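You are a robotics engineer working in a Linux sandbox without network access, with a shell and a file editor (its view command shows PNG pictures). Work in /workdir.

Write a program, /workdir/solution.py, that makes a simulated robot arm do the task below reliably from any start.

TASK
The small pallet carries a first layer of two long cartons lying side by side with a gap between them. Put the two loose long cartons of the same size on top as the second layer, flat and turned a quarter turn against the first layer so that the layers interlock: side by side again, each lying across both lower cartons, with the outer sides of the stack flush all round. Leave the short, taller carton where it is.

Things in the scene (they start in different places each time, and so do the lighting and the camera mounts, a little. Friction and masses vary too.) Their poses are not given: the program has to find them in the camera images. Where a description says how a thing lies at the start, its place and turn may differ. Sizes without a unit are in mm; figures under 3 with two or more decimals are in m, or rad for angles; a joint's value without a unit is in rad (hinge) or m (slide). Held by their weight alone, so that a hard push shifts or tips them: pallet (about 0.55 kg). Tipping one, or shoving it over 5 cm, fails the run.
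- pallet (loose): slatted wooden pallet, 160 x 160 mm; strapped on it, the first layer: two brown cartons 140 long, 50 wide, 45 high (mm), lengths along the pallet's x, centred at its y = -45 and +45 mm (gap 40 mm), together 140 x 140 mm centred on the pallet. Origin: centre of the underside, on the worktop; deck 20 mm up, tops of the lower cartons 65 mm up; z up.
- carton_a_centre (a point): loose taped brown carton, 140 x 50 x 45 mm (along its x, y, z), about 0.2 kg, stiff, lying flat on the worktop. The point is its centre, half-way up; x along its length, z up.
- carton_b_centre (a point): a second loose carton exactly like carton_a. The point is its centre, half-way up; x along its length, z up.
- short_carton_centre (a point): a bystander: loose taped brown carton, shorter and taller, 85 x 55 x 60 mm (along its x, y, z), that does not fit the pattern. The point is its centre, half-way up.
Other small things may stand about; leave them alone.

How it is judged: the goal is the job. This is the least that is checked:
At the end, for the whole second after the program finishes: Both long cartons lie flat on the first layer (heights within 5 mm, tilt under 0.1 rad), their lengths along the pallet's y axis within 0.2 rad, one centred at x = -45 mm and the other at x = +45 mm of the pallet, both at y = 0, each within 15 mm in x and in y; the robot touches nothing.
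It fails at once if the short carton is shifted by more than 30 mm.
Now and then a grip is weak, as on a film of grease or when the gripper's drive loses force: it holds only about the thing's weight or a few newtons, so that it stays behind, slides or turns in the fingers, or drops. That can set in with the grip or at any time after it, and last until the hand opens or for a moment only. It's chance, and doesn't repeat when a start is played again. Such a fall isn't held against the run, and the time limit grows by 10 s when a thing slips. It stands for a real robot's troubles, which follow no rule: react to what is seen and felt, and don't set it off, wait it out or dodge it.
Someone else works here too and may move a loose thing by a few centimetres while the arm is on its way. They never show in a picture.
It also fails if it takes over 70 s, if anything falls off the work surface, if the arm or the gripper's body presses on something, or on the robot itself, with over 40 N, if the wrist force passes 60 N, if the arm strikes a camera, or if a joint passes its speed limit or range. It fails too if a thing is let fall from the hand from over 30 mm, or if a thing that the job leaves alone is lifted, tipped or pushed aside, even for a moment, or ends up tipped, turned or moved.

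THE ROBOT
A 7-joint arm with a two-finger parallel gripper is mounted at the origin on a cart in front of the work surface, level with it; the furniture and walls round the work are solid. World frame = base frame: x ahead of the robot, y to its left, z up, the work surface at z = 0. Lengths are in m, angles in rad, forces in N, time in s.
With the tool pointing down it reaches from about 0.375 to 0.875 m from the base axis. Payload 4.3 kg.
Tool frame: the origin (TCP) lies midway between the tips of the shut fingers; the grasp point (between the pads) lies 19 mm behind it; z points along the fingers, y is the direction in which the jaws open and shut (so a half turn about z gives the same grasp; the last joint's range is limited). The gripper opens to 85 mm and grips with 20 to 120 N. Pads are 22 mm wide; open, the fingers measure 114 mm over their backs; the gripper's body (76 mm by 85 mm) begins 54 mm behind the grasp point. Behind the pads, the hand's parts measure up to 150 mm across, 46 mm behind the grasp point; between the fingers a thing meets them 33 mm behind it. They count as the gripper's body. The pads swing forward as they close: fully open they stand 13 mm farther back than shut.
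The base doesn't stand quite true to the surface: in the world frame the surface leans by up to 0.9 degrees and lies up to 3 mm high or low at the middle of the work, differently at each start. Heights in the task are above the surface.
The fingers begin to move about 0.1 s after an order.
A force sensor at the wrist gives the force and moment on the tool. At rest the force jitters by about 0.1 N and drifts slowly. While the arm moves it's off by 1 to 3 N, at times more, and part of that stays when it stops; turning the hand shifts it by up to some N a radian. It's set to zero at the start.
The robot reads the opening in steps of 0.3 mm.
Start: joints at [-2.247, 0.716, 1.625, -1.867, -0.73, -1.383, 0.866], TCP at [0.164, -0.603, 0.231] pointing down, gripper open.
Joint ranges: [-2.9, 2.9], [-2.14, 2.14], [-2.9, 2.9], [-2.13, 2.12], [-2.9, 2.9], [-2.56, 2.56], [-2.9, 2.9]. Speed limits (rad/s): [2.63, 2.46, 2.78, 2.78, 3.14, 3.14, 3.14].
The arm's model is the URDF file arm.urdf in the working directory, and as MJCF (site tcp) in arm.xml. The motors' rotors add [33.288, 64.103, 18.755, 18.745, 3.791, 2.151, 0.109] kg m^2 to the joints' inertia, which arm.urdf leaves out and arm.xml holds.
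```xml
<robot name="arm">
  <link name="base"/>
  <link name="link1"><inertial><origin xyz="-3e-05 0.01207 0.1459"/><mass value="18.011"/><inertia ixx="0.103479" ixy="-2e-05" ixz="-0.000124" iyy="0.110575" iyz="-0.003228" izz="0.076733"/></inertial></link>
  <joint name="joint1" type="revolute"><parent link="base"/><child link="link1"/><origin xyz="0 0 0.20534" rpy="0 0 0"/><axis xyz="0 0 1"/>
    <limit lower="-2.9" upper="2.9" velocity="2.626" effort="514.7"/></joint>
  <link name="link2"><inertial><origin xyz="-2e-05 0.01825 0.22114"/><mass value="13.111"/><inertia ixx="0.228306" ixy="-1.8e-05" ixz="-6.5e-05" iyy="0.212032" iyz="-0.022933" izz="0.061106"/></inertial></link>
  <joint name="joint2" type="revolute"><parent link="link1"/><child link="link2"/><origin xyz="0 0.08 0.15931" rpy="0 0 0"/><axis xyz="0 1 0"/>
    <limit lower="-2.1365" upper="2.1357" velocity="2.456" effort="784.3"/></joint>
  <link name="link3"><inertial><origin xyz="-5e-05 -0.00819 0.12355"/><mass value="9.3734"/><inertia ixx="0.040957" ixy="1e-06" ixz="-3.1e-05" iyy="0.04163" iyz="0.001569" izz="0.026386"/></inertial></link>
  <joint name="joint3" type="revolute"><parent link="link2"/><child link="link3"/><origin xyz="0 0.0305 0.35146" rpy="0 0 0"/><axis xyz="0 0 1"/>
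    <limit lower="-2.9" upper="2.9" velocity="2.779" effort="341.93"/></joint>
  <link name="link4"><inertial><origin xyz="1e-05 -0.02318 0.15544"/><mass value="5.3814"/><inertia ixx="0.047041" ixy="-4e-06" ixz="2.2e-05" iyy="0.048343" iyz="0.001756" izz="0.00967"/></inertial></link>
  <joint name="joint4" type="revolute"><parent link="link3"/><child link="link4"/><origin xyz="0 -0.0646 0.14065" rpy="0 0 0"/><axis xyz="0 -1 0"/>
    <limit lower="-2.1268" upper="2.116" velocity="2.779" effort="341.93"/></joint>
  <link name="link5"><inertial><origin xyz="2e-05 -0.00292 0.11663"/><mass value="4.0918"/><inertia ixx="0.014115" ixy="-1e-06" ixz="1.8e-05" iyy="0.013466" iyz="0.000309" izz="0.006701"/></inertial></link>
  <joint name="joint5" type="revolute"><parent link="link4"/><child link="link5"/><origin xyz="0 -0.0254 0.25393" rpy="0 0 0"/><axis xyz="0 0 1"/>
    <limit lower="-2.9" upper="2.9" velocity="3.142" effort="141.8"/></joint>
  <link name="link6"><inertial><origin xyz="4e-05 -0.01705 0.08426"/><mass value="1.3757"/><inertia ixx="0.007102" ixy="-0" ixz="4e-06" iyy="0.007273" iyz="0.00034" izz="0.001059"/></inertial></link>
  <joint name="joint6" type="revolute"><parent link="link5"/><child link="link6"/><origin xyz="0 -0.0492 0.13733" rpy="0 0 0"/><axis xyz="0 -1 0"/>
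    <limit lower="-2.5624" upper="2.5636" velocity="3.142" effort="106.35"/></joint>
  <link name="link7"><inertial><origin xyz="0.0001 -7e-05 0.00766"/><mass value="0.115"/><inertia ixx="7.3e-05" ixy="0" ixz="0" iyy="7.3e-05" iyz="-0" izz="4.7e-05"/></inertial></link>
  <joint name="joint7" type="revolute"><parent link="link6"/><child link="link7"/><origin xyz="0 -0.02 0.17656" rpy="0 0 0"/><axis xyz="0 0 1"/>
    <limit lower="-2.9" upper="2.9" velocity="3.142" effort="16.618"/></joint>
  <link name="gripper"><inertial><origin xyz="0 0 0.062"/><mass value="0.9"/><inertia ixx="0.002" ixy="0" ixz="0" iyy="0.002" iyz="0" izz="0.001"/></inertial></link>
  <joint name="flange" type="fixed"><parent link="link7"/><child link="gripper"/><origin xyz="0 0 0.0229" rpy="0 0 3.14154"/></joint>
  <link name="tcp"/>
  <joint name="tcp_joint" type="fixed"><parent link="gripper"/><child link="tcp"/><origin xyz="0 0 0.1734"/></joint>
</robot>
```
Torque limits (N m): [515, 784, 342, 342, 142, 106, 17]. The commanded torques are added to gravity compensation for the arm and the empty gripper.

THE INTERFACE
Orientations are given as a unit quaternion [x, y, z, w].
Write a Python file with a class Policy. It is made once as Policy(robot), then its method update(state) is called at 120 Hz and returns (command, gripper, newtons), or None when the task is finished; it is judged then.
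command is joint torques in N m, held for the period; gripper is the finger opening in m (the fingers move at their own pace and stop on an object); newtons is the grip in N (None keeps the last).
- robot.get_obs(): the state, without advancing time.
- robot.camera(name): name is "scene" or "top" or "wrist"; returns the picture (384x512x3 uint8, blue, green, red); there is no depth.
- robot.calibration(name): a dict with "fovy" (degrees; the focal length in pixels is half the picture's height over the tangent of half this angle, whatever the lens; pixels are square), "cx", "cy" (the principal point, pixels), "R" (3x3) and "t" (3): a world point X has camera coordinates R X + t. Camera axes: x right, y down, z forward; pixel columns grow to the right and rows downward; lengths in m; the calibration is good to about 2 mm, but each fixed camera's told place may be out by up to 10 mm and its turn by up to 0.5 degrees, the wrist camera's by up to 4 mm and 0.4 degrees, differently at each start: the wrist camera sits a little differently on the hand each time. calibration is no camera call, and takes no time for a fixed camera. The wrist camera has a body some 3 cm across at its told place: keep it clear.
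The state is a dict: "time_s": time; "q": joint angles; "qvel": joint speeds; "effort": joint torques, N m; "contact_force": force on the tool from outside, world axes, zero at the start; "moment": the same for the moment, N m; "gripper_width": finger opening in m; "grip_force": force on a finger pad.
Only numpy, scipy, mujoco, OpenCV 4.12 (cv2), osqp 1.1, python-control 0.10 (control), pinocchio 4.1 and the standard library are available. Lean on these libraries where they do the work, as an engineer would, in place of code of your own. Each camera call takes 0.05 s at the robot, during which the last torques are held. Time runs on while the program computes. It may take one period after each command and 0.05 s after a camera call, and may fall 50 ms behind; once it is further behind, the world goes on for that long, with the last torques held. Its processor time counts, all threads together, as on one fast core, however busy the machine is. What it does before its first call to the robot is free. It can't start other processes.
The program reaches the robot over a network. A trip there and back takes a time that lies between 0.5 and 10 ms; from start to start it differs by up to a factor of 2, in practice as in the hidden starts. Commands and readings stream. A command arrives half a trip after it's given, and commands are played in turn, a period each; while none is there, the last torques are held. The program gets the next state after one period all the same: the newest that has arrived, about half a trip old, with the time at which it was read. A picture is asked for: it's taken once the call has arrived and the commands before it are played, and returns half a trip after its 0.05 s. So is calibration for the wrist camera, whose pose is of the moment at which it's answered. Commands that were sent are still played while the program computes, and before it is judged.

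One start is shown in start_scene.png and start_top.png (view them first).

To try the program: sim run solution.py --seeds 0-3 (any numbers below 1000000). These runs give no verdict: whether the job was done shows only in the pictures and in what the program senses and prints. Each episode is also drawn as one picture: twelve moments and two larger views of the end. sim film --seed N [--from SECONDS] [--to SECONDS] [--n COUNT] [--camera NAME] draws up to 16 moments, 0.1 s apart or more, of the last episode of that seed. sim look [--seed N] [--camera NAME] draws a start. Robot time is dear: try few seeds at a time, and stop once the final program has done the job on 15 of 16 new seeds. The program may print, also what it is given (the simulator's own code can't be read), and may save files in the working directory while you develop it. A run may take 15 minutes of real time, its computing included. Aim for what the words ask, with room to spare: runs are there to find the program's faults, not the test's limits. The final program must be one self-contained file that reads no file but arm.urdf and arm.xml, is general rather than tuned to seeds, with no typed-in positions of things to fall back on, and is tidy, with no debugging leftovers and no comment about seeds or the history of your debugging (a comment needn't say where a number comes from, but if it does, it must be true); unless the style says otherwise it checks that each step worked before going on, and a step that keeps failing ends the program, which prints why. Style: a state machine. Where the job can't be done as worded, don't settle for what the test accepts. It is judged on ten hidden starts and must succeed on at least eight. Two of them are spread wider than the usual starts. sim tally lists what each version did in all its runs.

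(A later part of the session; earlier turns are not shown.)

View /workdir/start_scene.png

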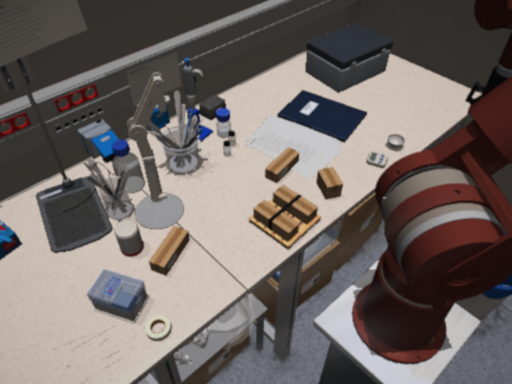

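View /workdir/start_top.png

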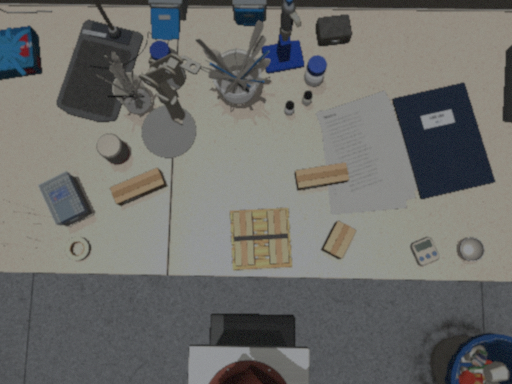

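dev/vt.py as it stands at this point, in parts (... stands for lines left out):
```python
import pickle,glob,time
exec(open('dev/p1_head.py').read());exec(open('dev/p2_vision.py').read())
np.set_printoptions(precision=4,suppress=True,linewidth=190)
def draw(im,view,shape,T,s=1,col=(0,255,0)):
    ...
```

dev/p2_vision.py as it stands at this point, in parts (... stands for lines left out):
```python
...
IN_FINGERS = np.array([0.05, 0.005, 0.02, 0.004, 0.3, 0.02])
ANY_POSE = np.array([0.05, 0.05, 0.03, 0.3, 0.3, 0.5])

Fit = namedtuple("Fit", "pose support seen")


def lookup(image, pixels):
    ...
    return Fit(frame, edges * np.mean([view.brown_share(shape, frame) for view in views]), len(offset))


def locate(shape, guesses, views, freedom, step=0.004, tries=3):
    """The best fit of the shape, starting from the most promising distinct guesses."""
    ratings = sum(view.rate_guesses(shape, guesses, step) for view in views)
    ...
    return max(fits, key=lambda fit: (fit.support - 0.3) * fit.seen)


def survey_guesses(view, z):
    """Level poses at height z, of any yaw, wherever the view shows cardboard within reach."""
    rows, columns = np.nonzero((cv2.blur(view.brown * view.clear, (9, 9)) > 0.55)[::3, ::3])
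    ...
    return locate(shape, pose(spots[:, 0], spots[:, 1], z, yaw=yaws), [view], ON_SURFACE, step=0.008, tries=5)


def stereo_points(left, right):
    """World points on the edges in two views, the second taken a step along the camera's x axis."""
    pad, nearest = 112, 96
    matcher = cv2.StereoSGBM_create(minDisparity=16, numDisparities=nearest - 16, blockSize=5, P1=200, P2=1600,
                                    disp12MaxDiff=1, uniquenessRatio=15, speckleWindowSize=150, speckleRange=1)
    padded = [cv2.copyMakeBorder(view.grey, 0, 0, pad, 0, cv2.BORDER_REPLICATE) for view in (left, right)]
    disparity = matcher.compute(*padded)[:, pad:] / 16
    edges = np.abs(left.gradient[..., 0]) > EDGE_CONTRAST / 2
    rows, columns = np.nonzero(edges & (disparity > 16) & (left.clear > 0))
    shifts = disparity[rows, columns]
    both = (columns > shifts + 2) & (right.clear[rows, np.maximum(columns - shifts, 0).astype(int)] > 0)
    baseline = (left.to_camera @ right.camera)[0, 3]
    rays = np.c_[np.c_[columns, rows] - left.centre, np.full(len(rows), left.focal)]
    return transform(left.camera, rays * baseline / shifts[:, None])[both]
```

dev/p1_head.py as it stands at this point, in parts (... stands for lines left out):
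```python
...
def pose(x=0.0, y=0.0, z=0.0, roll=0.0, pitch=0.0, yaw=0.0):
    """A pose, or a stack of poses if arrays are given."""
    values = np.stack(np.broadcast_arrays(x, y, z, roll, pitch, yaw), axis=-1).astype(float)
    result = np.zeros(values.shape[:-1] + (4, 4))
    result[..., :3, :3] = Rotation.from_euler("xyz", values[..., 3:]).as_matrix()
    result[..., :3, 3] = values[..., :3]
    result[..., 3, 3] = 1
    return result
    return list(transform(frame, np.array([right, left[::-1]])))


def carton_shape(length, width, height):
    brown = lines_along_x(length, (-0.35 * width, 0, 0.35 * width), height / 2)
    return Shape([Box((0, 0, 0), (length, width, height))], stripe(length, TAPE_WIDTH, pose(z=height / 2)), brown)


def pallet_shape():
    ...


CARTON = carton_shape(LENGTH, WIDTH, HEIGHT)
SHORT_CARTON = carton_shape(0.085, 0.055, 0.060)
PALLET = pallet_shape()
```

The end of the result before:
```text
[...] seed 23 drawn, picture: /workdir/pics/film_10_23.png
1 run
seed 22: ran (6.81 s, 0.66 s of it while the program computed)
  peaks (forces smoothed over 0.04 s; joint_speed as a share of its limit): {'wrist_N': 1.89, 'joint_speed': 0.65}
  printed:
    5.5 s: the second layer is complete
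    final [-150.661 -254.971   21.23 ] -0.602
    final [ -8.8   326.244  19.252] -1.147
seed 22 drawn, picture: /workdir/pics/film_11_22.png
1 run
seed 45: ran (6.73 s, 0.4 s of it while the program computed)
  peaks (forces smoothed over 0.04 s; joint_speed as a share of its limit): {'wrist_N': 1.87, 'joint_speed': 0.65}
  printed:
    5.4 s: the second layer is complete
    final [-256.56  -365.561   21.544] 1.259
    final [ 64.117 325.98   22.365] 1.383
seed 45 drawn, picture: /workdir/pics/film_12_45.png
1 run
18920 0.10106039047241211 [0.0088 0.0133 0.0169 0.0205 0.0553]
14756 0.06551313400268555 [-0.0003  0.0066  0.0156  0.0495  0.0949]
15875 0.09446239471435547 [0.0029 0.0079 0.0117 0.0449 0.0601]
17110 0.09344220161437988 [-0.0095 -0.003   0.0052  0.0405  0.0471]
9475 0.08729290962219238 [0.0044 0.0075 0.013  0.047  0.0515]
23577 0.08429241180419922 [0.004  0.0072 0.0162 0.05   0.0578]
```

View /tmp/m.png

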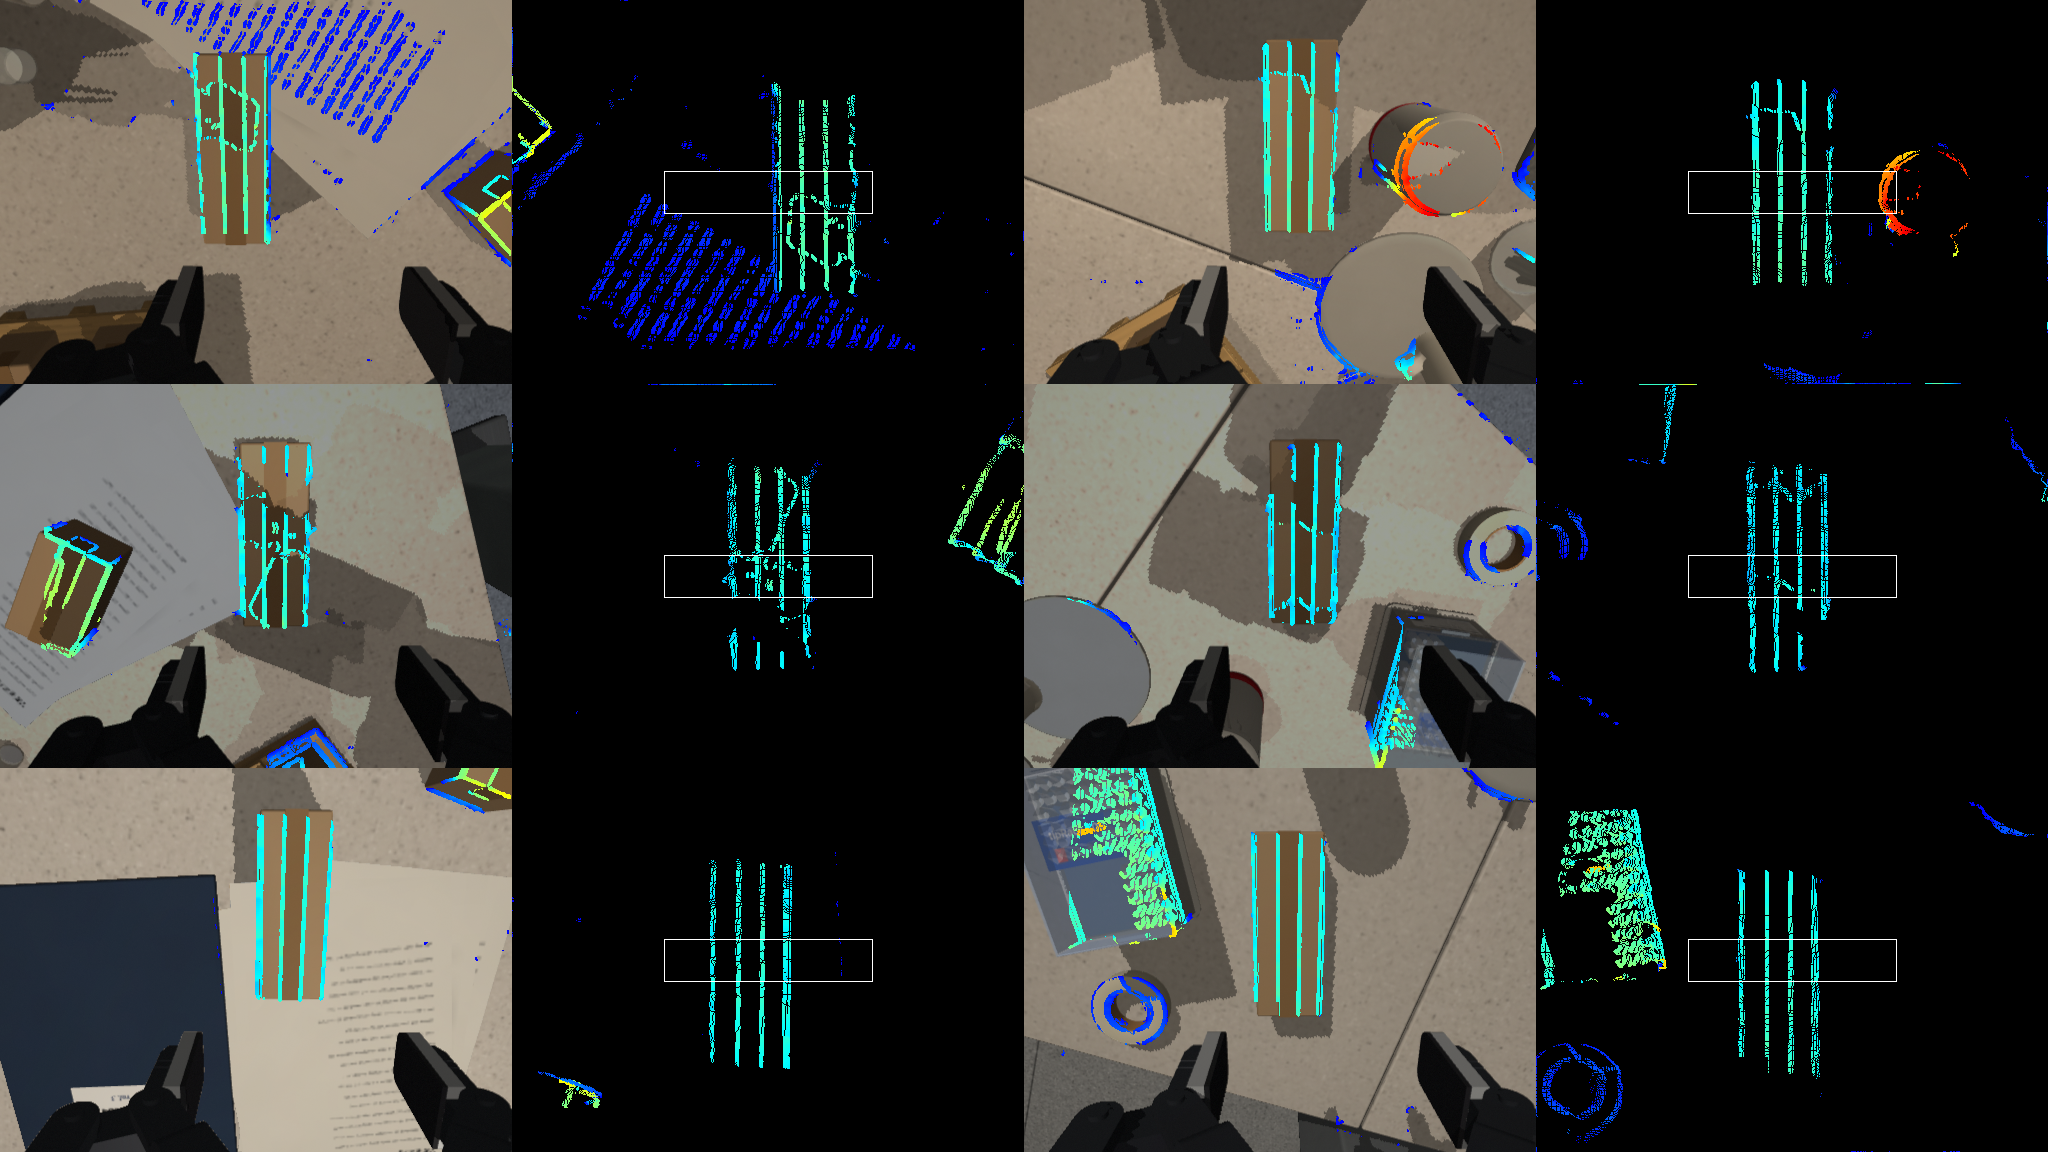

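```bash
cd /workdir; python - <<'E'
s=open('dev/p2_vision.py').read()
a=s.index("def stereo_points")
s=s[:a]+'''def stereo_points(left, right):
    """World points on the edges in two views, the second taken a step along the camera's x axis,
    and which of them are brown."""
    step = left.to_camera @ right.camera
    lens = np.array([[left.focal, 0, left.centre[0]], [0, left.focal, left.centre[1]], [0, 0, 1]])
    aligned = cv2.warpPerspective(right.grey, lens @ step[:3, :3] @ np.linalg.inv(lens), right.grey.shape[::-1],
                                  borderMode=cv2.BORDER_REPLICATE)
    least, most = 16, 96
    matcher = cv2.StereoSGBM_create(minDisparity=least, numDisparities=most - least, blockSize=5, P1=200, P2=1600,
                                    disp12MaxDiff=1, uniquenessRatio=15, speckleWindowSize=150, speckleRange=1)
    padded = [cv2.copyMakeBorder(grey, 0, 0, most, 0, cv2.BORDER_REPLICATE) for grey in (left.grey, aligned)]
    disparity = matcher.compute(*padded)[:, most:] / 16
    edges = np.abs(left.gradient[..., 0]) > EDGE_CONTRAST / 2
    rows, columns = np.nonzero(edges & (disparity > least) & (left.clear > 0))
    shifts = disparity[rows, columns]
    both = (columns > shifts + 2) & (right.clear[rows, np.maximum(columns - shifts, 0).astype(int)] > 0)
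    rays = np.c_[np.c_[columns, rows] - left.centre, np.full(len(rows), left.focal)]
    points = transform(left.camera, rays * step[0, 3] / shifts[:, None])
    return points[both], left.brown[rows, columns][both] > 0.5


def main_axis(points):
    """A pose in the middle of the thickest carton-sized bar of points, with its x along the bar."""
    points = points[::1 + len(points) // 600]
    start, end = np.random.default_rng(0).choice(points, (2, 300))
    directions = (end - start) / (np.linalg.norm(end - start, axis=1, keepdims=True) + 1e-9)
    offsets = points - (start + end)[:, None] / 2
    along = np.einsum("ijk,ik->ij", offsets, directions)
    inside = (np.abs(along) < 0.65 * LENGTH) & ((offsets ** 2).sum(axis=2) - along ** 2 < (0.7 * WIDTH) ** 2)
    bar = points[inside[inside.sum(axis=1).argmax()]]
    centre = bar.mean(axis=0)
    axis = np.linalg.svd(bar - centre, full_matrices=False)[2][0]
    centre += axis * np.percentile((bar - centre) @ axis, [2, 98]).mean()
    return pose(*centre, pitch=-np.arcsin(axis[2]), yaw=np.arctan2(axis[1], axis[0]))


'''
a=s.index("def survey_guesses");b=s.index("def stereo_points")
s=s[:a]+'''def locate_anywhere(shape, z, view):
    """The best fit of a shape lying level at height z, wherever the view shows cardboard within reach."""
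    rows, columns = np.nonzero((cv2.blur(view.brown * view.clear, (9, 9)) > 0.55)[::3, ::3])
    x, y, _ = view.on_plane(3.0 * np.c_[columns, rows], z + shape.top).T
    within = (x > 0.25) & (np.hypot(x, y) < 0.92)
    if not within.any():
        return NOTHING
    guesses = pose(x[within, None], y[within, None], z, yaw=np.arange(0, np.pi, 0.1)).reshape(-1, 4, 4)
    return locate(shape, guesses, [view], ON_SURFACE, step=0.008, tries=5)


'''+s[b:]
s=s.replace('''Fit = namedtuple("Fit", "pose support seen")
''','''# Support is the share of the visible outline that the pictures bear out; seen counts its points.
Fit = namedtuple("Fit", "pose support seen")
NOTHING = Fit(None, 0, 0)
''')
open('dev/p2_vision.py','w').write(s)

s=open('dev/p1_head.py').read()
s=s.replace('''    result = np.zeros(values.shape[:-1] + (4, 4))
    result[..., :3, :3] = Rotation.from_euler("xyz", values[..., 3:]).as_matrix()
''','''    rotations = Rotation.from_euler("xyz", values[..., 3:].reshape(-1, 3)).as_matrix()
    result = np.zeros(values.shape[:-1] + (4, 4))
    result[..., :3, :3] = rotations.reshape(values.shape[:-1] + (3, 3))
''')
s=s.replace('''def carton_shape(length, width, height):
    brown = lines_along_x(length, (-0.35 * width, 0, 0.35 * width), height / 2)
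    return Shape([Box((0, 0, 0), (length, width, height))], stripe(length, TAPE_WIDTH, pose(z=height / 2)), brown)
''','''def carton_shape(length, width, height, taped=True):
    tape = stripe(length, TAPE_WIDTH, pose(z=height / 2)) if taped else []
    brown = lines_along_x(length, (-0.35 * width, 0, 0.35 * width), height / 2)
    return Shape([Box((0, 0, 0), (length, width, height))], tape, brown)
''').replace("SHORT_CARTON =","CARTON_ON_SIDE = carton_shape(LENGTH, HEIGHT, WIDTH, taped=False)\nSHORT_CARTON =")
open('dev/p1_head.py','w').write(s)
E
cat > dev/p4_policy.py <<'E'
# ---------------------------------------------------------------- the job

GRIP_FORCE = 25.0           # ample for a carton, yet it slides before a knock overloads the wrist
WIDE, NARROW = 0.074, 0.063
DEEP, SHALLOW = 0.036, 0.026    # of the TCP below the carton's top
HOVER = 0.18                # of the TCP above the grasp, for the first close look
PREGRASP = 0.046            # the same, for the last look
PRESET = 0.012              # of the carton above the first layer, for the last look
LOOKOUT = 0.21              # TCP height for a look at the whole stack
GOOD_SUPPORT = 0.55
PLACE_TOLERANCE, TURN_TOLERANCE = 0.006, 0.06
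MAX_FAILURES = 5

NEARBY = pose_grid(x=span(0.055, 0.005), y=span(0.055, 0.005), yaw=span(0.4, 0.08))
SLIPPED = pose_grid(x=span(0.048, 0.004), z=np.arange(-0.032, 0.017, 0.004), pitch=span(0.8, 0.1))
TUMBLED = pose_grid(x=span(0.025, 0.005), y=span(0.015, 0.005), z=span(0.008, 0.008) + 0.002,
                    roll=span(0.6, 0.3), pitch=span(0.1, 0.1), yaw=span(0.16, 0.08))
HALF_TURNS = pose(yaw=np.array([0, np.pi]))

Grasp = namedtuple("Grasp", "shift depth opening")


class State(Enum):
    SURVEY = auto()
    CHOOSE = auto()
    APPROACH = auto()
    ALIGN = auto()
    GRASP = auto()
    LIFT = auto()
    CARRY = auto()
    AIM = auto()
    LOWER = auto()
    RELEASE = auto()
    INSPECT = auto()
    PUT_BACK = auto()
    SEARCH = auto()
    DONE = auto()


class Setback(Exception):
    """A step did not work. The machine goes on in the given state, or gives up if that is None."""

    def __init__(self, reason, resume):
        super().__init__(reason)
        self.resume = resume


class Carton:
    """What is known about one of the two long cartons."""

    def __init__(self, frame):
        self.pose = frame                   # where it was last seen
        self.home = frame                   # where it lay at the start: a free spot on the worktop
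        self.clutter = np.zeros((0, 3))     # points on whatever stands round it
        self.blocked = []                   # shifts along it at which the hand met something

    @property
    def stacked(self):
        return self.pose[2, 3] > LAYER_TOP


def top_of(shape, frame):
    return max(transform(frame, box.corners())[:, 2].max() for box in shape.boxes)


def clear_of(things, points, margin):
    """Which points lie clear of all the things, each (shape, pose)."""
    return np.all([shape.gap(frame, points) > margin for shape, frame in things], axis=0)


def crowding(tool, opening, points):
    """How much of the points the open hand would touch or pass closely on its way in along z."""
    local = transform(np.linalg.inv(tool), points)
    total = 0
    for box in hand_boxes(opening):
        beside = (np.abs(local - box.centre) - np.divide(box.size, 2))[:, :2].max(axis=1)
        reached = local[:, 2] < box.centre[2] + box.size[2] / 2 + 0.003
        total += np.clip(1 - beside[reached] / 0.007, 0, 3).sum()
    return total


class Policy:
    """The state machine. Each state is a generator that yields once a period and returns the next state."""

    def __init__(self, robot):
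        self.arm = Arm()
        self.robot = robot
        self.state = robot.get_obs()
        self.arm.hold(self.state["q"])
        self.wrist_lens = robot.calibration("wrist")
        self.mount = np.linalg.inv(self.tool) @ camera_pose(self.wrist_lens)
        self.opening = WIDE
        self.pallet = self.short = None
        self.carton = self.other = None     # the long carton at hand, and the other one
        self.side = 1                       # of the pallet, along its x, that the carton at hand goes to
        self.grasp_pose = None              # of the tool, in the carton's frame
        self.held = None                    # the carton's pose in the tool frame, while it is gripped
        self.machine = self.run()

    def update(self, state):
        self.state = state
        try:
            next(self.machine)
        except StopIteration:
            return None
        return self.arm.torque(state), self.opening, GRIP_FORCE

    def run(self):
        step, failures = State.SURVEY, Counter()
        while step is not State.DONE:
            try:
                step = yield from getattr(self, step.name.lower())()
            except Setback as setback:
                print(f"{self.state['time_s']:.1f} s, {step.name}: {setback}")
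                failures[step] += 1
                yield from self.settle()
                if setback.resume is None or failures[step] >= MAX_FAILURES:
                    print(f"Giving up: {setback}")
                    return
                step = setback.resume
        print(f"{self.state['time_s']:.1f} s: the second layer is complete")

    # ------------------------------------------------------------ states

    def survey(self):
        """Finds the pallet and the three cartons in the top camera's picture."""
        yield
        view = View(self.robot.camera("top"), self.robot.calibration("top"))
        found = []
        for name, shape, z in (("pallet", PALLET, 0), ("first long carton", CARTON, CARTON.top),
                               ("second long carton", CARTON, CARTON.top),
                               ("short carton", SHORT_CARTON, SHORT_CARTON.top)):
            fit = locate_anywhere(shape, z, view)
            if fit.support < GOOD_SUPPORT:
                raise Setback(f"the {name} is not to be seen", State.SURVEY)
            found.append(fit.pose)
            view = view.without((fit.pose, shape.boxes))
        self.pallet, first, second, self.short = found
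        self.carton, self.other = Carton(first), Carton(second)
        return State.CHOOSE

    def choose(self):
        """Picks the next carton, one that lies amiss on the stack or else the nearest, and its side."""
        yield
        waiting = [carton for carton in (self.carton, self.other) if not self.in_place(carton.pose)]
        if not waiting:
            return State.DONE
        if min(waiting, key=lambda carton: (not carton.stacked, distance(carton.pose, self.tool))) is self.other:
            self.carton, self.other = self.other, self.carton
        mine, others = (self.on_pallet(carton.pose)[0, 3] for carton in (self.carton, self.other))
        self.side = np.copysign(1, mine if self.carton.stacked and not self.other.stacked else -others)
        return State.APPROACH

    def approach(self):
        """Goes above the carton and looks closely at it and at what stands round it."""
        self.opening = WIDE
        above = pose(*self.carton.pose[:3, 3], yaw=yaw_of(self.carton.pose)) @ pose(z=CARTON.top - DEEP + HOVER)
        views = yield from self.look_twice(self.best_tool(above @ HALF_TURNS @ POINTING_DOWN))
        self.find_carton(views[1])
        points, _ = stereo_points(*views)
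        points = points[(points[:, 2] > 0.02) & (np.hypot(*(points - self.carton.pose[:3, 3])[:, :2].T) < 0.13)]
        self.carton.clutter = points[clear_of([(CARTON, self.carton.pose), *self.obstacles()], points, 0.01)][::4]
        return State.ALIGN

    def align(self):
        """Brings the fingertips just above the carton and checks that it is still there."""
        self.plan_grasp()
        before = self.carton.pose
        yield from self.travel(self.above_grasp(PREGRASP), FAST)
        self.find_carton(self.look())
        change = np.linalg.inv(before) @ self.carton.pose
        if np.hypot(*change[:2, 3]) > 0.005 or abs(yaw_of(change)) > 0.08:
            raise Setback("the carton has moved", State.ALIGN)
        return State.GRASP

    def grasp(self):
        """Lowers the fingers round the carton and closes them."""
        start = self.tool
        if (yield from self.feel(self.above_grasp(0), CAREFUL)):
            self.carton.blocked.append(self.grasp_pose[0, 3])
            yield from self.move(start, LADEN)
            raise Setback("the hand met something on its way down", State.APPROACH)
        opening = self.opening
        yield from self.work_fingers(0.0)
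        width = self.state["gripper_width"]
        if abs(width - WIDTH) > 0.003:
            yield from self.work_fingers(opening)
            yield from self.move(start, LADEN)
            raise Setback(f"the fingers closed to {width * 1000:.0f} mm", State.SEARCH)
        self.held = np.linalg.inv(self.grasp_pose)
        return State.LIFT

    def lift(self):
        """Lifts the carton and checks that it came along as it was gripped."""
        yield from self.move(at_height(self.tool, max(self.safe_height(), self.tool[2, 3] + 0.02)), LADEN)
        gripped = self.held
        self.find_held(self.look())
        slip = np.linalg.inv(gripped) @ self.held
        if abs(slip[2, 3]) > 0.012 or tilt_of(slip) > 0.2:
            raise Setback("the carton slid in the fingers", State.PUT_BACK)
        return State.CARRY

    def carry(self):
        """Takes the carton over the pallet, to where it leaves the strap in sight, and looks at both."""
        goal = self.best_tool(self.tools_for(self.slot()))
        goal = goal @ pose(y=SLOT_OFFSET + transform(np.linalg.inv(goal), self.pallet[:3, 3])[1])
        yield from self.travel(at_height(goal, self.safe_height()), LADEN)
        view = self.look()
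        self.find_held(view)
        self.find_pallet(view)
        return State.AIM

    def aim(self):
        """Brings the carton just above its place and checks that neither it nor the pallet has moved."""
        yield from self.travel(raised(self.nearest_tool(self.tools_for(self.slot())), PRESET), LADEN)
        view = self.look()
        self.find_held(view)
        if self.pallet_moved(view):
            raise Setback("the pallet has moved", State.CARRY)
        error = np.linalg.inv(self.slot()) @ self.tool @ self.level_held()
        if np.hypot(*error[:2, 3]) > 0.004 or tilt_of(error) > 0.06:
            raise Setback("the carton moved in the fingers", State.AIM)
        return State.LOWER

    def lower(self):
        """Lowers the carton until the first layer bears it."""
        goal = self.nearest_tool(self.tools_for(self.slot()))
        yield from self.set_down(goal)
        if self.tool[2, 3] - goal[2, 3] > 0.009:
            raise Setback("the carton met something above its place", State.CARRY)
        return State.RELEASE

    def release(self):
        yield from self.let_go()
        return State.INSPECT

    def inspect(self):
        """Looks at the whole stack from above; a carton that is off is taken again."""
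        yield from self.travel(self.lookout(self.pallet), FAST)
        view = self.look()
        self.find_pallet(view)
        self.find_carton(view)
        if self.other.stacked:
            self.carton, self.other = self.other, self.carton
            self.find_carton(view)
        if any(carton.stacked and not self.in_place(carton.pose) for carton in (self.carton, self.other)):
            raise Setback("a carton is not in its place", State.CHOOSE)
        return State.CHOOSE

    def put_back(self):
        """Sets a badly held carton down on the spot where it lay at the start."""
        goal = self.nearest_tool(self.tools_for(self.carton.home))
        yield from self.travel(raised(goal, 0.04), LADEN)
        yield from self.set_down(goal)
        yield from self.let_go()
        return State.APPROACH

    def search(self):
        """Looks for a carton that has dropped, or is not where it was thought to be."""
        self.opening = WIDE
        views = yield from self.look_twice(self.lookout(self.carton.pose))
        if distance(self.pallet, self.tool) < 0.2:
            fit = locate(PALLET, self.pallet @ NEARBY, views[1:], LYING)
            if fit.support > 0.45 and fit.seen > 150:
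                self.move_pallet(fit.pose)
        points, brown = stereo_points(*views)
        points = points[brown & (points[:, 2] > 0.02) & clear_of(self.obstacles(), points, 0.008)]
        if len(points) < 100:
            self.carton.pose = self.carton.pose @ pose(yaw=np.pi / 2)
            raise Setback("the carton is not to be found", State.SEARCH)
        axis = main_axis(points)
        upright, on_side = (locate(shape, axis @ TUMBLED @ pose(z=-shape.top), views, ANY_POSE)
                            for shape in (CARTON, CARTON_ON_SIDE))
        if max(upright.support, on_side.support) < GOOD_SUPPORT:
            self.carton.pose = axis
            raise Setback("the carton is not to be made out", State.SEARCH)
        if on_side.support > upright.support + 0.05:
            raise Setback("the carton has fallen on its side", None)
        self.carton.pose, self.carton.blocked = upright.pose, []
        return State.INSPECT if self.in_place(self.carton.pose) else State.CHOOSE

    # ------------------------------------------------------------ seeing

    @property
    def tool(self):
        return self.arm.tool_pose(self.state["q"])

    def look(self):
        view = View(self.robot.camera("wrist"), self.wrist_lens, self.tool @ self.mount)
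        return view.without((self.tool, hand_boxes(self.state["gripper_width"])), margin=0.004)

    def look_twice(self, tool):
        """A stereo pair from about the given tool pose, with the camera over the tool's axis."""
        views = []
        for step in (-0.015, 0.015):
            yield from self.travel(tool @ pose(x=-0.02, y=step - self.mount[1, 3]), FAST)
            views.append(self.look())
        return views

    def find_carton(self, view):
        fit = locate(CARTON, self.carton.pose @ NEARBY, [view], LYING)
        if fit.support < GOOD_SUPPORT + 0.1:
            raise Setback("the carton is not where it was", State.SEARCH)
        self.carton.pose = fit.pose

    def find_held(self, view):
        fit = refine(CARTON, self.tool @ self.held, [view], SEATED)
        slipped = locate(CARTON, self.tool @ self.held @ SLIPPED, [view], IN_FINGERS, step=0.004)
        if slipped.support > fit.support + 0.1:
            fit = slipped
        if fit.support < GOOD_SUPPORT:
            raise Setback("the carton's seat in the fingers is unclear", State.PUT_BACK)
        self.held = np.linalg.inv(self.tool) @ fit.pose

    def without_cartons(self, view):
        poses = [self.other.pose, self.carton.pose if self.held is None else self.tool @ self.held]
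        return view.without(*((frame, CARTON.boxes) for frame in poses if frame[2, 3] > LAYER_TOP), margin=0.001)

    def find_pallet(self, view):
        fit = locate(PALLET, self.pallet @ NEARBY, [self.without_cartons(view)], LYING)
        if fit.support < GOOD_SUPPORT:
            raise Setback("the pallet is not to be seen", State.INSPECT if self.held is None else State.CARRY)
        self.move_pallet(fit.pose)

    def pallet_moved(self, view):
        views = [self.without_cartons(view)]
        still, best = refine(PALLET, self.pallet, views, SEATED), locate(PALLET, self.pallet @ NEARBY, views, LYING)
        return distance(best.pose, self.pallet) > 0.005 and best.support > max(still.support + 0.1, GOOD_SUPPORT)

    def move_pallet(self, frame):
        """Takes a new pose of the pallet; what is stacked on it goes along."""
        for carton in (self.carton, self.other):
            if carton.stacked:
                carton.pose = frame @ self.on_pallet(carton.pose)
        self.pallet = frame

    # ------------------------------------------------------------ where to go

    def on_pallet(self, frame):
        return np.linalg.inv(self.pallet) @ frame

    def slot(self):
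        return self.pallet @ pose(x=self.side * SLOT_OFFSET, z=LAYER_TOP + HEIGHT / 2, yaw=np.pi / 2)

    def in_place(self, frame):
        frame = self.on_pallet(frame)
        x, y, z = frame[:3, 3]
        return (max(abs(abs(x) - SLOT_OFFSET), abs(y)) < PLACE_TOLERANCE and abs(z - LAYER_TOP - HEIGHT / 2) < 0.008
                and abs(wrap(yaw_of(frame) - np.pi / 2, np.pi)) < TURN_TOLERANCE and tilt_of(frame) < 0.08)

    def obstacles(self):
        return [(PALLET, self.pallet), (SHORT_CARTON, self.short), (CARTON, self.other.pose)]

    def safe_height(self):
        """The TCP height at which the hand and its load pass over everything."""
        top = max(top_of(*thing) for thing in self.obstacles())
        if len(self.carton.clutter) > 30:
            top = max(top, min(np.sort(self.carton.clutter[:, 2])[-30], 0.13))
        if self.held is None:
            return max(top, top_of(CARTON, self.carton.pose), LAYER_TOP + HEIGHT) + 0.03
        return max(top + 0.025, 0.10) + top_of(CARTON, self.held)

    def level_held(self):
        """The held carton's pose, less any tilt small enough to be an error of measurement."""
        _, pitch, yaw = Rotation.from_matrix((POINTING_DOWN @ self.held)[:3, :3]).as_euler("xyz")
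        level = POINTING_DOWN @ pose(pitch=pitch if abs(pitch) > 0.04 else 0, yaw=yaw)
        level[:3, 3] = self.held[:3, 3]
        return level

    def tools_for(self, place):
        """The two tool poses that put the held carton in a place."""
        return place @ HALF_TURNS @ np.linalg.inv(self.level_held())

    def best_tool(self, options):
        """Of equivalent tool poses, a reachable one with little turning and the camera not far out."""
        def cost(tool):
            waypoints = self.arm.plan(tool, margin=0.12)
            if waypoints is None:
                return np.inf
            outreach = np.hypot(*(tool @ self.mount)[:2, 3])
            return 0.012 * abs(waypoints[-1, 6] - waypoints[0, 6]) + max(0, outreach - 0.66)
        return min(options, key=cost)

    def nearest_tool(self, options):
        """Of equivalent tool poses, the one turned as the hand is now, if it is within reach."""
        nearest = max(options, key=lambda tool: tool[:3, 0] @ self.tool[:3, 0])
        return nearest if self.arm.plan(nearest, margin=0.07) is not None else self.best_tool(options)

    def plan_grasp(self):
        """Chooses a grasp across the carton, as near its middle as the things round it allow."""
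        middle = self.nearest_tool(self.carton.pose @ HALF_TURNS @ pose(z=CARTON.top) @ POINTING_DOWN)
        points = np.vstack([self.carton.clutter,
                            *(transform(frame, shape.edges.points) for shape, frame in self.obstacles())])
        points = points[np.linalg.norm(points - middle[:3, 3], axis=1) < 0.16]

        def in_carton(shift, depth):
            return np.linalg.inv(self.carton.pose) @ middle @ pose(x=shift, z=depth)

        def cost(grasp):
            shift, depth, opening = grasp
            along = in_carton(shift, depth)[0, 3]
            return (crowding(middle @ pose(x=shift, z=depth), opening, points) / 3
                    + abs(shift) / 0.02 + 0.7 * (shift > 0) + 1.0 * (depth == SHALLOW) + 1.0 * (opening == NARROW)
                    + 3 * sum(abs(along - blocked) < 0.02 for blocked in self.carton.blocked))

        shift, depth, self.opening = min(
            itertools.product(span(0.05, 0.0125), (DEEP, SHALLOW), (WIDE, NARROW)), key=cost)
        self.grasp_pose = in_carton(shift, depth)

    def above_grasp(self, height):
        return self.carton.pose @ self.grasp_pose @ pose(z=-height)

    def lookout(self, frame):
        """A tool pose high above a spot, with the hand turned as it is now."""
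        return self.nearest_tool(pose(*frame[:2, 3], LOOKOUT, yaw=yaw_of(self.tool)) @ HALF_TURNS @ POINTING_DOWN)

    # ------------------------------------------------------------ moving

    def wait(self, seconds):
        for _ in range(round(seconds / PERIOD)):
            yield

    def settle(self):
        for tick in range(50):
            yield
            if tick > 6 and self.arm.path is None and np.abs(self.state["qvel"]).max() < 0.006:
                return

    def start_move(self, goal, pace):
        waypoints = self.arm.plan(goal)
        if waypoints is None:
            raise Setback(f"the point {goal[:3, 3].round(3)} is out of reach", None)
        yield from self.wait(0.025)
        self.arm.follow(waypoints, pace)

    def watch_grip(self):
        """Stops the arm if the fingers have closed on nothing."""
        if self.held is not None and self.state["gripper_width"] < WIDTH - 0.012:
            self.carton.pose, self.held = self.tool @ self.held, None
            self.opening = self.state["gripper_width"]
            self.arm.brake(0.25)
            raise Setback("the carton slipped out of the fingers", State.SEARCH)

    def move(self, goal, pace):
        """Moves through free space, and stops at a knock."""
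        yield from self.start_move(goal, pace)
        limit = max(20, np.linalg.norm(self.state["contact_force"]) + 10)
        while self.arm.path is not None:
            yield
            yield from self.watch_grip()
            if np.linalg.norm(self.state["contact_force"]) > limit:
                self.arm.brake(0.06)
                raise Setback("the hand met something", State.SEARCH if self.held is None else State.LIFT)
        yield from self.settle()

    def travel(self, goal, pace):
        """Moves to the goal, by way of the safe height unless it is straight above or below."""
        safe, here = self.safe_height(), self.tool
        if distance(here, goal) > 0.008 or np.trace(here[:3, :3].T @ goal[:3, :3]) < 2.98:
            if here[2, 3] < safe - 0.008:
                yield from self.move(at_height(here, safe), pace)
            if goal[2, 3] < safe - 0.008:
                yield from self.move(at_height(goal, safe), pace)
        yield from self.move(goal, pace)

    def feel(self, goal, pace):
        """Moves down towards the goal until the hand meets something; returns whether it did."""
        yield from self.start_move(goal, pace)
        free = self.state["contact_force"].copy()
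        while self.arm.path is not None:
            yield
            self.watch_grip()
            force = self.state["contact_force"] - free
            if force[2] > 3 or np.hypot(*force[:2]) > 10:
                self.arm.hold(self.state["q"])
                yield from self.settle()
                return True
        return False

    def set_down(self, goal):
        """Lowers the hand, at last very slowly, until the carton is borne or the goal is well passed."""
        if not (yield from self.feel(raised(goal, 0.003), CAREFUL)):
            yield from self.feel(raised(goal, -0.009), FEELING)

    def let_go(self):
        """Opens the fingers and draws the hand clear."""
        resting = self.tool @ self.held
        self.carton.pose, self.held = pose(*resting[:3, 3], yaw=yaw_of(resting)), None
        yield from self.work_fingers(NARROW)
        yield from self.move(self.tool @ pose(z=-PREGRASP), LADEN)
        self.opening = WIDE

    def work_fingers(self, opening):
        """Orders an opening and waits until the fingers have come to rest."""
        self.opening = opening
        yield from self.wait(0.2)
        for _ in range(20):
            before = self.state["gripper_width"]
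            yield from self.wait(0.1)
            if abs(self.state["gripper_width"] - before) < 0.0005:
                return
E
sed -i 's/yield from self.watch_grip()/self.watch_grip()/; /^Grasp = namedtuple/,+1d' dev/p4_policy.py; sed -i 's/freedom, step=0.004, tries=3/freedom, step=0.005, tries=3/' dev/p2_vision.py
dev/go.sh 23 1; python dev/peaks.py 23 1; python dev/show.py 23; python dev/t2.py 23 1 >/dev/null; cp /tmp/m.png /tmp/m2.png;  python dev/show.py 23 >/dev/null
```

View /tmp/m.png

```text
seed 23: ran (36.72 s, 1.26 s of it while the program computed)
  peaks (forces smoothed over 0.04 s; joint_speed as a share of its limit): {'wrist_N': 19.52, 'joint_speed': 0.65}; upsets: ['carton_a was moved 27 mm at 1.9 s']
  printed:
    20.5 s, LIFT: the carton slipped out of the fingers
    35.4 s: the second layer is complete
    final [-44.813  -0.091  86.226] 0.004
    final [47.527 -0.516 82.805] -0.015
seed 23 drawn, picture: /workdir/pics/film_13_23.png
1 run
seed 1: stopped at 24.04 s: the arm or the gripper's body pressed on something with over 40 N (arm wrist1 on electrode_arm c9) (24.04 s, 0.78 s of it while the program computed)
  peaks (forces smoothed over 0.04 s; joint_speed as a share of its limit): {'wrist_N': 25.4, 'joint_speed': 0.65}
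seed 1 drawn, picture: /workdir/pics/film_14_1.png
1 run
23 grasp:23 lift:19 grasp:23 lift:18 grasp:27 lift:16 lower:4
survey@0.0 choose@0.0 approach@0.6 align@3.2 grasp@4.5 lift@7.5 carry@8.3 aim@9.7 lower@10.3 release@11.7 inspect@12.7 choose@13.8 approach@13.9 align@15.4 grasp@16.8 lift@20.1 search@20.7 choose@22.4 approach@22.7 align@23.7 grasp@25.0 lift@28.1 carry@29.1 aim@30.5 lower@32.0 release@33.2 inspect@34.2 choose@35.3
0 0.0 survey PALLET locate [560.2877  67.4901  -0.0047] [-0.      0.      2.5191] sup 0.82 n 657 
0 0.0 survey CARTON locate [585.4743 345.511   22.4973] [-0.      0.      1.9635] sup 0.93 n 197 
0 0.0 survey CARTON locate [ 622.1865 -210.4106   22.4994] [ 0.     -0.      2.4245] sup 0.91 n 201 
0 0.0 survey SHORT_CARTON locate [ 453.4198 -327.823    30.0002] [ 0.      0.     -3.0553] sup 0.92 n 155 
2 3.2 approach CARTON locate [ 641.4058 -185.0001   23.9715] [ 0.0008 -0.0002  2.433 ] sup 0.94 n 169 
3 4.5 align CARTON locate [ 640.8364 -185.8775   27.5996] [ 0.0009 -0.0002  2.4288] sup 0.88 n 147 
4 8.3 lift CARTON refine [ 639.791  -187.5603  121.5688] [ 0.0009 -0.0003  2.4258] sup 0.84 n 90 ('held', array([  0.2474,   1.5461, -12.6624]))
4 8.3 lift CARTON locate [ 639.7081 -187.6453  121.0381] [0.0022 0.0014 2.4253] sup 0.86 n 90 ('held', array([  0.2407,   1.6642, -12.1315]))
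5 9.7 carry CARTON refine [597.8061  40.4929 122.9509] [-0.0002 -0.0002 -2.1933] sup 0.79 n 90 ('held', array([  0.398 ,   1.3185, -13.1521]))
5 9.7 carry CARTON locate [597.784   40.5148 123.1339] [-0.0003  0.0013 -2.1929] sup 0.78 n 90 ('held', array([  0.4029,   1.2878, -13.335 ]))
5 9.7 carry PALLET locate [557.4889  71.6758   3.9313] [0.001  0.0009 2.5229] sup 0.76 n 280 
6 10.3 aim CARTON refine [594.2162  45.8717 103.5152] [ 0.0009  0.0004 -2.1895] sup 0.83 n 90 ('held', array([  0.286 ,   1.3448, -13.2246]))
6 10.3 aim CARTON locate [594.2353  45.8566 103.7047] [ 0.0011 -0.0018 -2.1886] sup 0.85 n 90 ('held', array([  0.2848,   1.3693, -13.4141]))
6 10.3 aim PALLET refine [557.6201  71.7813   3.6741] [0.0011 0.0024 2.5231] sup 0.77 n 266 
6 10.3 aim PALLET locate [557.5648  71.7984   3.4502] [0.0011 0.0019 2.5234] sup 0.76 n 266 
7 13.8 inspect PALLET locate [557.8113  70.7801   4.2941] [0.0014 0.0018 2.5236] sup 0.80 n 365 
7 13.8 inspect CARTON locate [594.1879  45.1916  91.0099] [ 0.0015 -0.0008 -2.1853] sup 0.87 n 187 
9 15.4 approach CARTON locate [583.2477 351.1576  24.2529] [-0.0001  0.0002  1.9664] sup 0.92 n 138 
10 16.8 align CARTON locate [583.4431 350.2291  23.7596] [-0.0002  0.0006  1.9699] sup 0.85 n 107 
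12 22.4 search CARTON locate [585.2009 351.3155  24.1511] [ 0.0378 -0.0341 -1.1677] sup 0.94 n 316 
12 22.4 search CARTON_ON_SIDE locate [583.0261 352.0489  30.1442] [-0.0412  0.0538 -1.1742] sup 0.78 n 247 
14 23.7 approach CARTON locate [584.9841 351.4436  23.9119] [ 0.0375 -0.0341 -1.1665] sup 0.95 n 176 
15 25.0 align CARTON locate [584.7656 350.8997  24.7184] [ 0.0371 -0.0337 -1.1669] sup 0.84 n 119 
16 29.1 lift CARTON refine [585.7861 351.6654 162.8722] [ 0.0373 -0.0333 -1.1658] sup 0.66 n 59 ('held', array([-37.3859,   1.2639, -13.8412]))
16 29.1 lift CARTON locate [586.6246 350.0002 132.4785] [ 0.0549  0.7969 -1.1249] sup 0.59 n 62 ('held', array([-38.2094,   0.2422,  16.5813]))
17 30.5 carry CARTON refine [595.2699  43.713  161.3544] [ 0.0016 -0.0009 -2.1872] sup 0.63 n 59 ('held', array([-37.5655,   1.3222, -13.9383]))
17 30.5 carry CARTON locate [610.4084  65.0669 172.2979] [-0.0008 -0.5462 -2.1875] sup 0.37 n 60 ('held', array([-11.4116,   1.3049, -24.9336]))
17 30.5 carry PALLET locate [557.2825  70.9953   2.7227] [0.0026 0.0024 2.5251] sup 0.73 n 254 
18 32.0 aim CARTON refine [520.6115  97.416  102.2713] [ 0.0022 -0.0015 -2.1874] sup 0.55 n 59 ('held', array([-37.4686,   1.3631, -14.1238]))
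18 32.0 aim CARTON locate [535.5671 118.8042 102.2314] [ 0.0031  0.1019 -2.1781] sup 0.40 n 77 ('held', array([-11.3712,   1.1376, -14.155 ]))
18 32.0 aim PALLET refine [558.2412  71.2824   4.12  ] [0.0025 0.002  2.5232] sup 0.58 n 146 
18 32.0 aim PALLET locate [564.3817  79.1101   4.7348] [0.0018 0.0021 2.5322] sup 0.36 n 162 
19 35.3 inspect PALLET locate [557.8234  70.9054   4.2256] [0.0028 0.0025 2.5219] sup 0.79 n 205 
19 35.3 inspect CARTON locate [519.3982  99.2386  86.9083] [-0.001  -0.0002 -2.2051] sup 0.87 n 175 
19 35.3 inspect CARTON locate [594.321   45.2773  90.5636] [ 0.0026 -0.0025 -2.1869] sup 0.88 n 188 
mv: cannot stat 'dev/last.pkl': No such file or directory
Traceback (most recent call last):
  File "/workdir/dev/peaks.py", line 3, in <module>
    d=pickle.load(open(f'dev/run_{s}.pkl','rb'));L=d['log'];st=d['steps']+[(999,'')]
                  ~~~~^^^^^^^^^^^^^^^^^^^^^^^^^
FileNotFoundError: [Errno 2] No such file or directory: 'dev/run_1.pkl'
Traceback (most recent call last):
  File "/workdir/dev/t2.py", line 9, in <module>
    t=time.time();X=stereo_points(*V);print(len(X),time.time()-t,np.percentile(X[:,2],[5,25,50,75,95]))
                                                                               ~^^^^^
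TypeError: tuple indices must be integers or slices, not tuple
```

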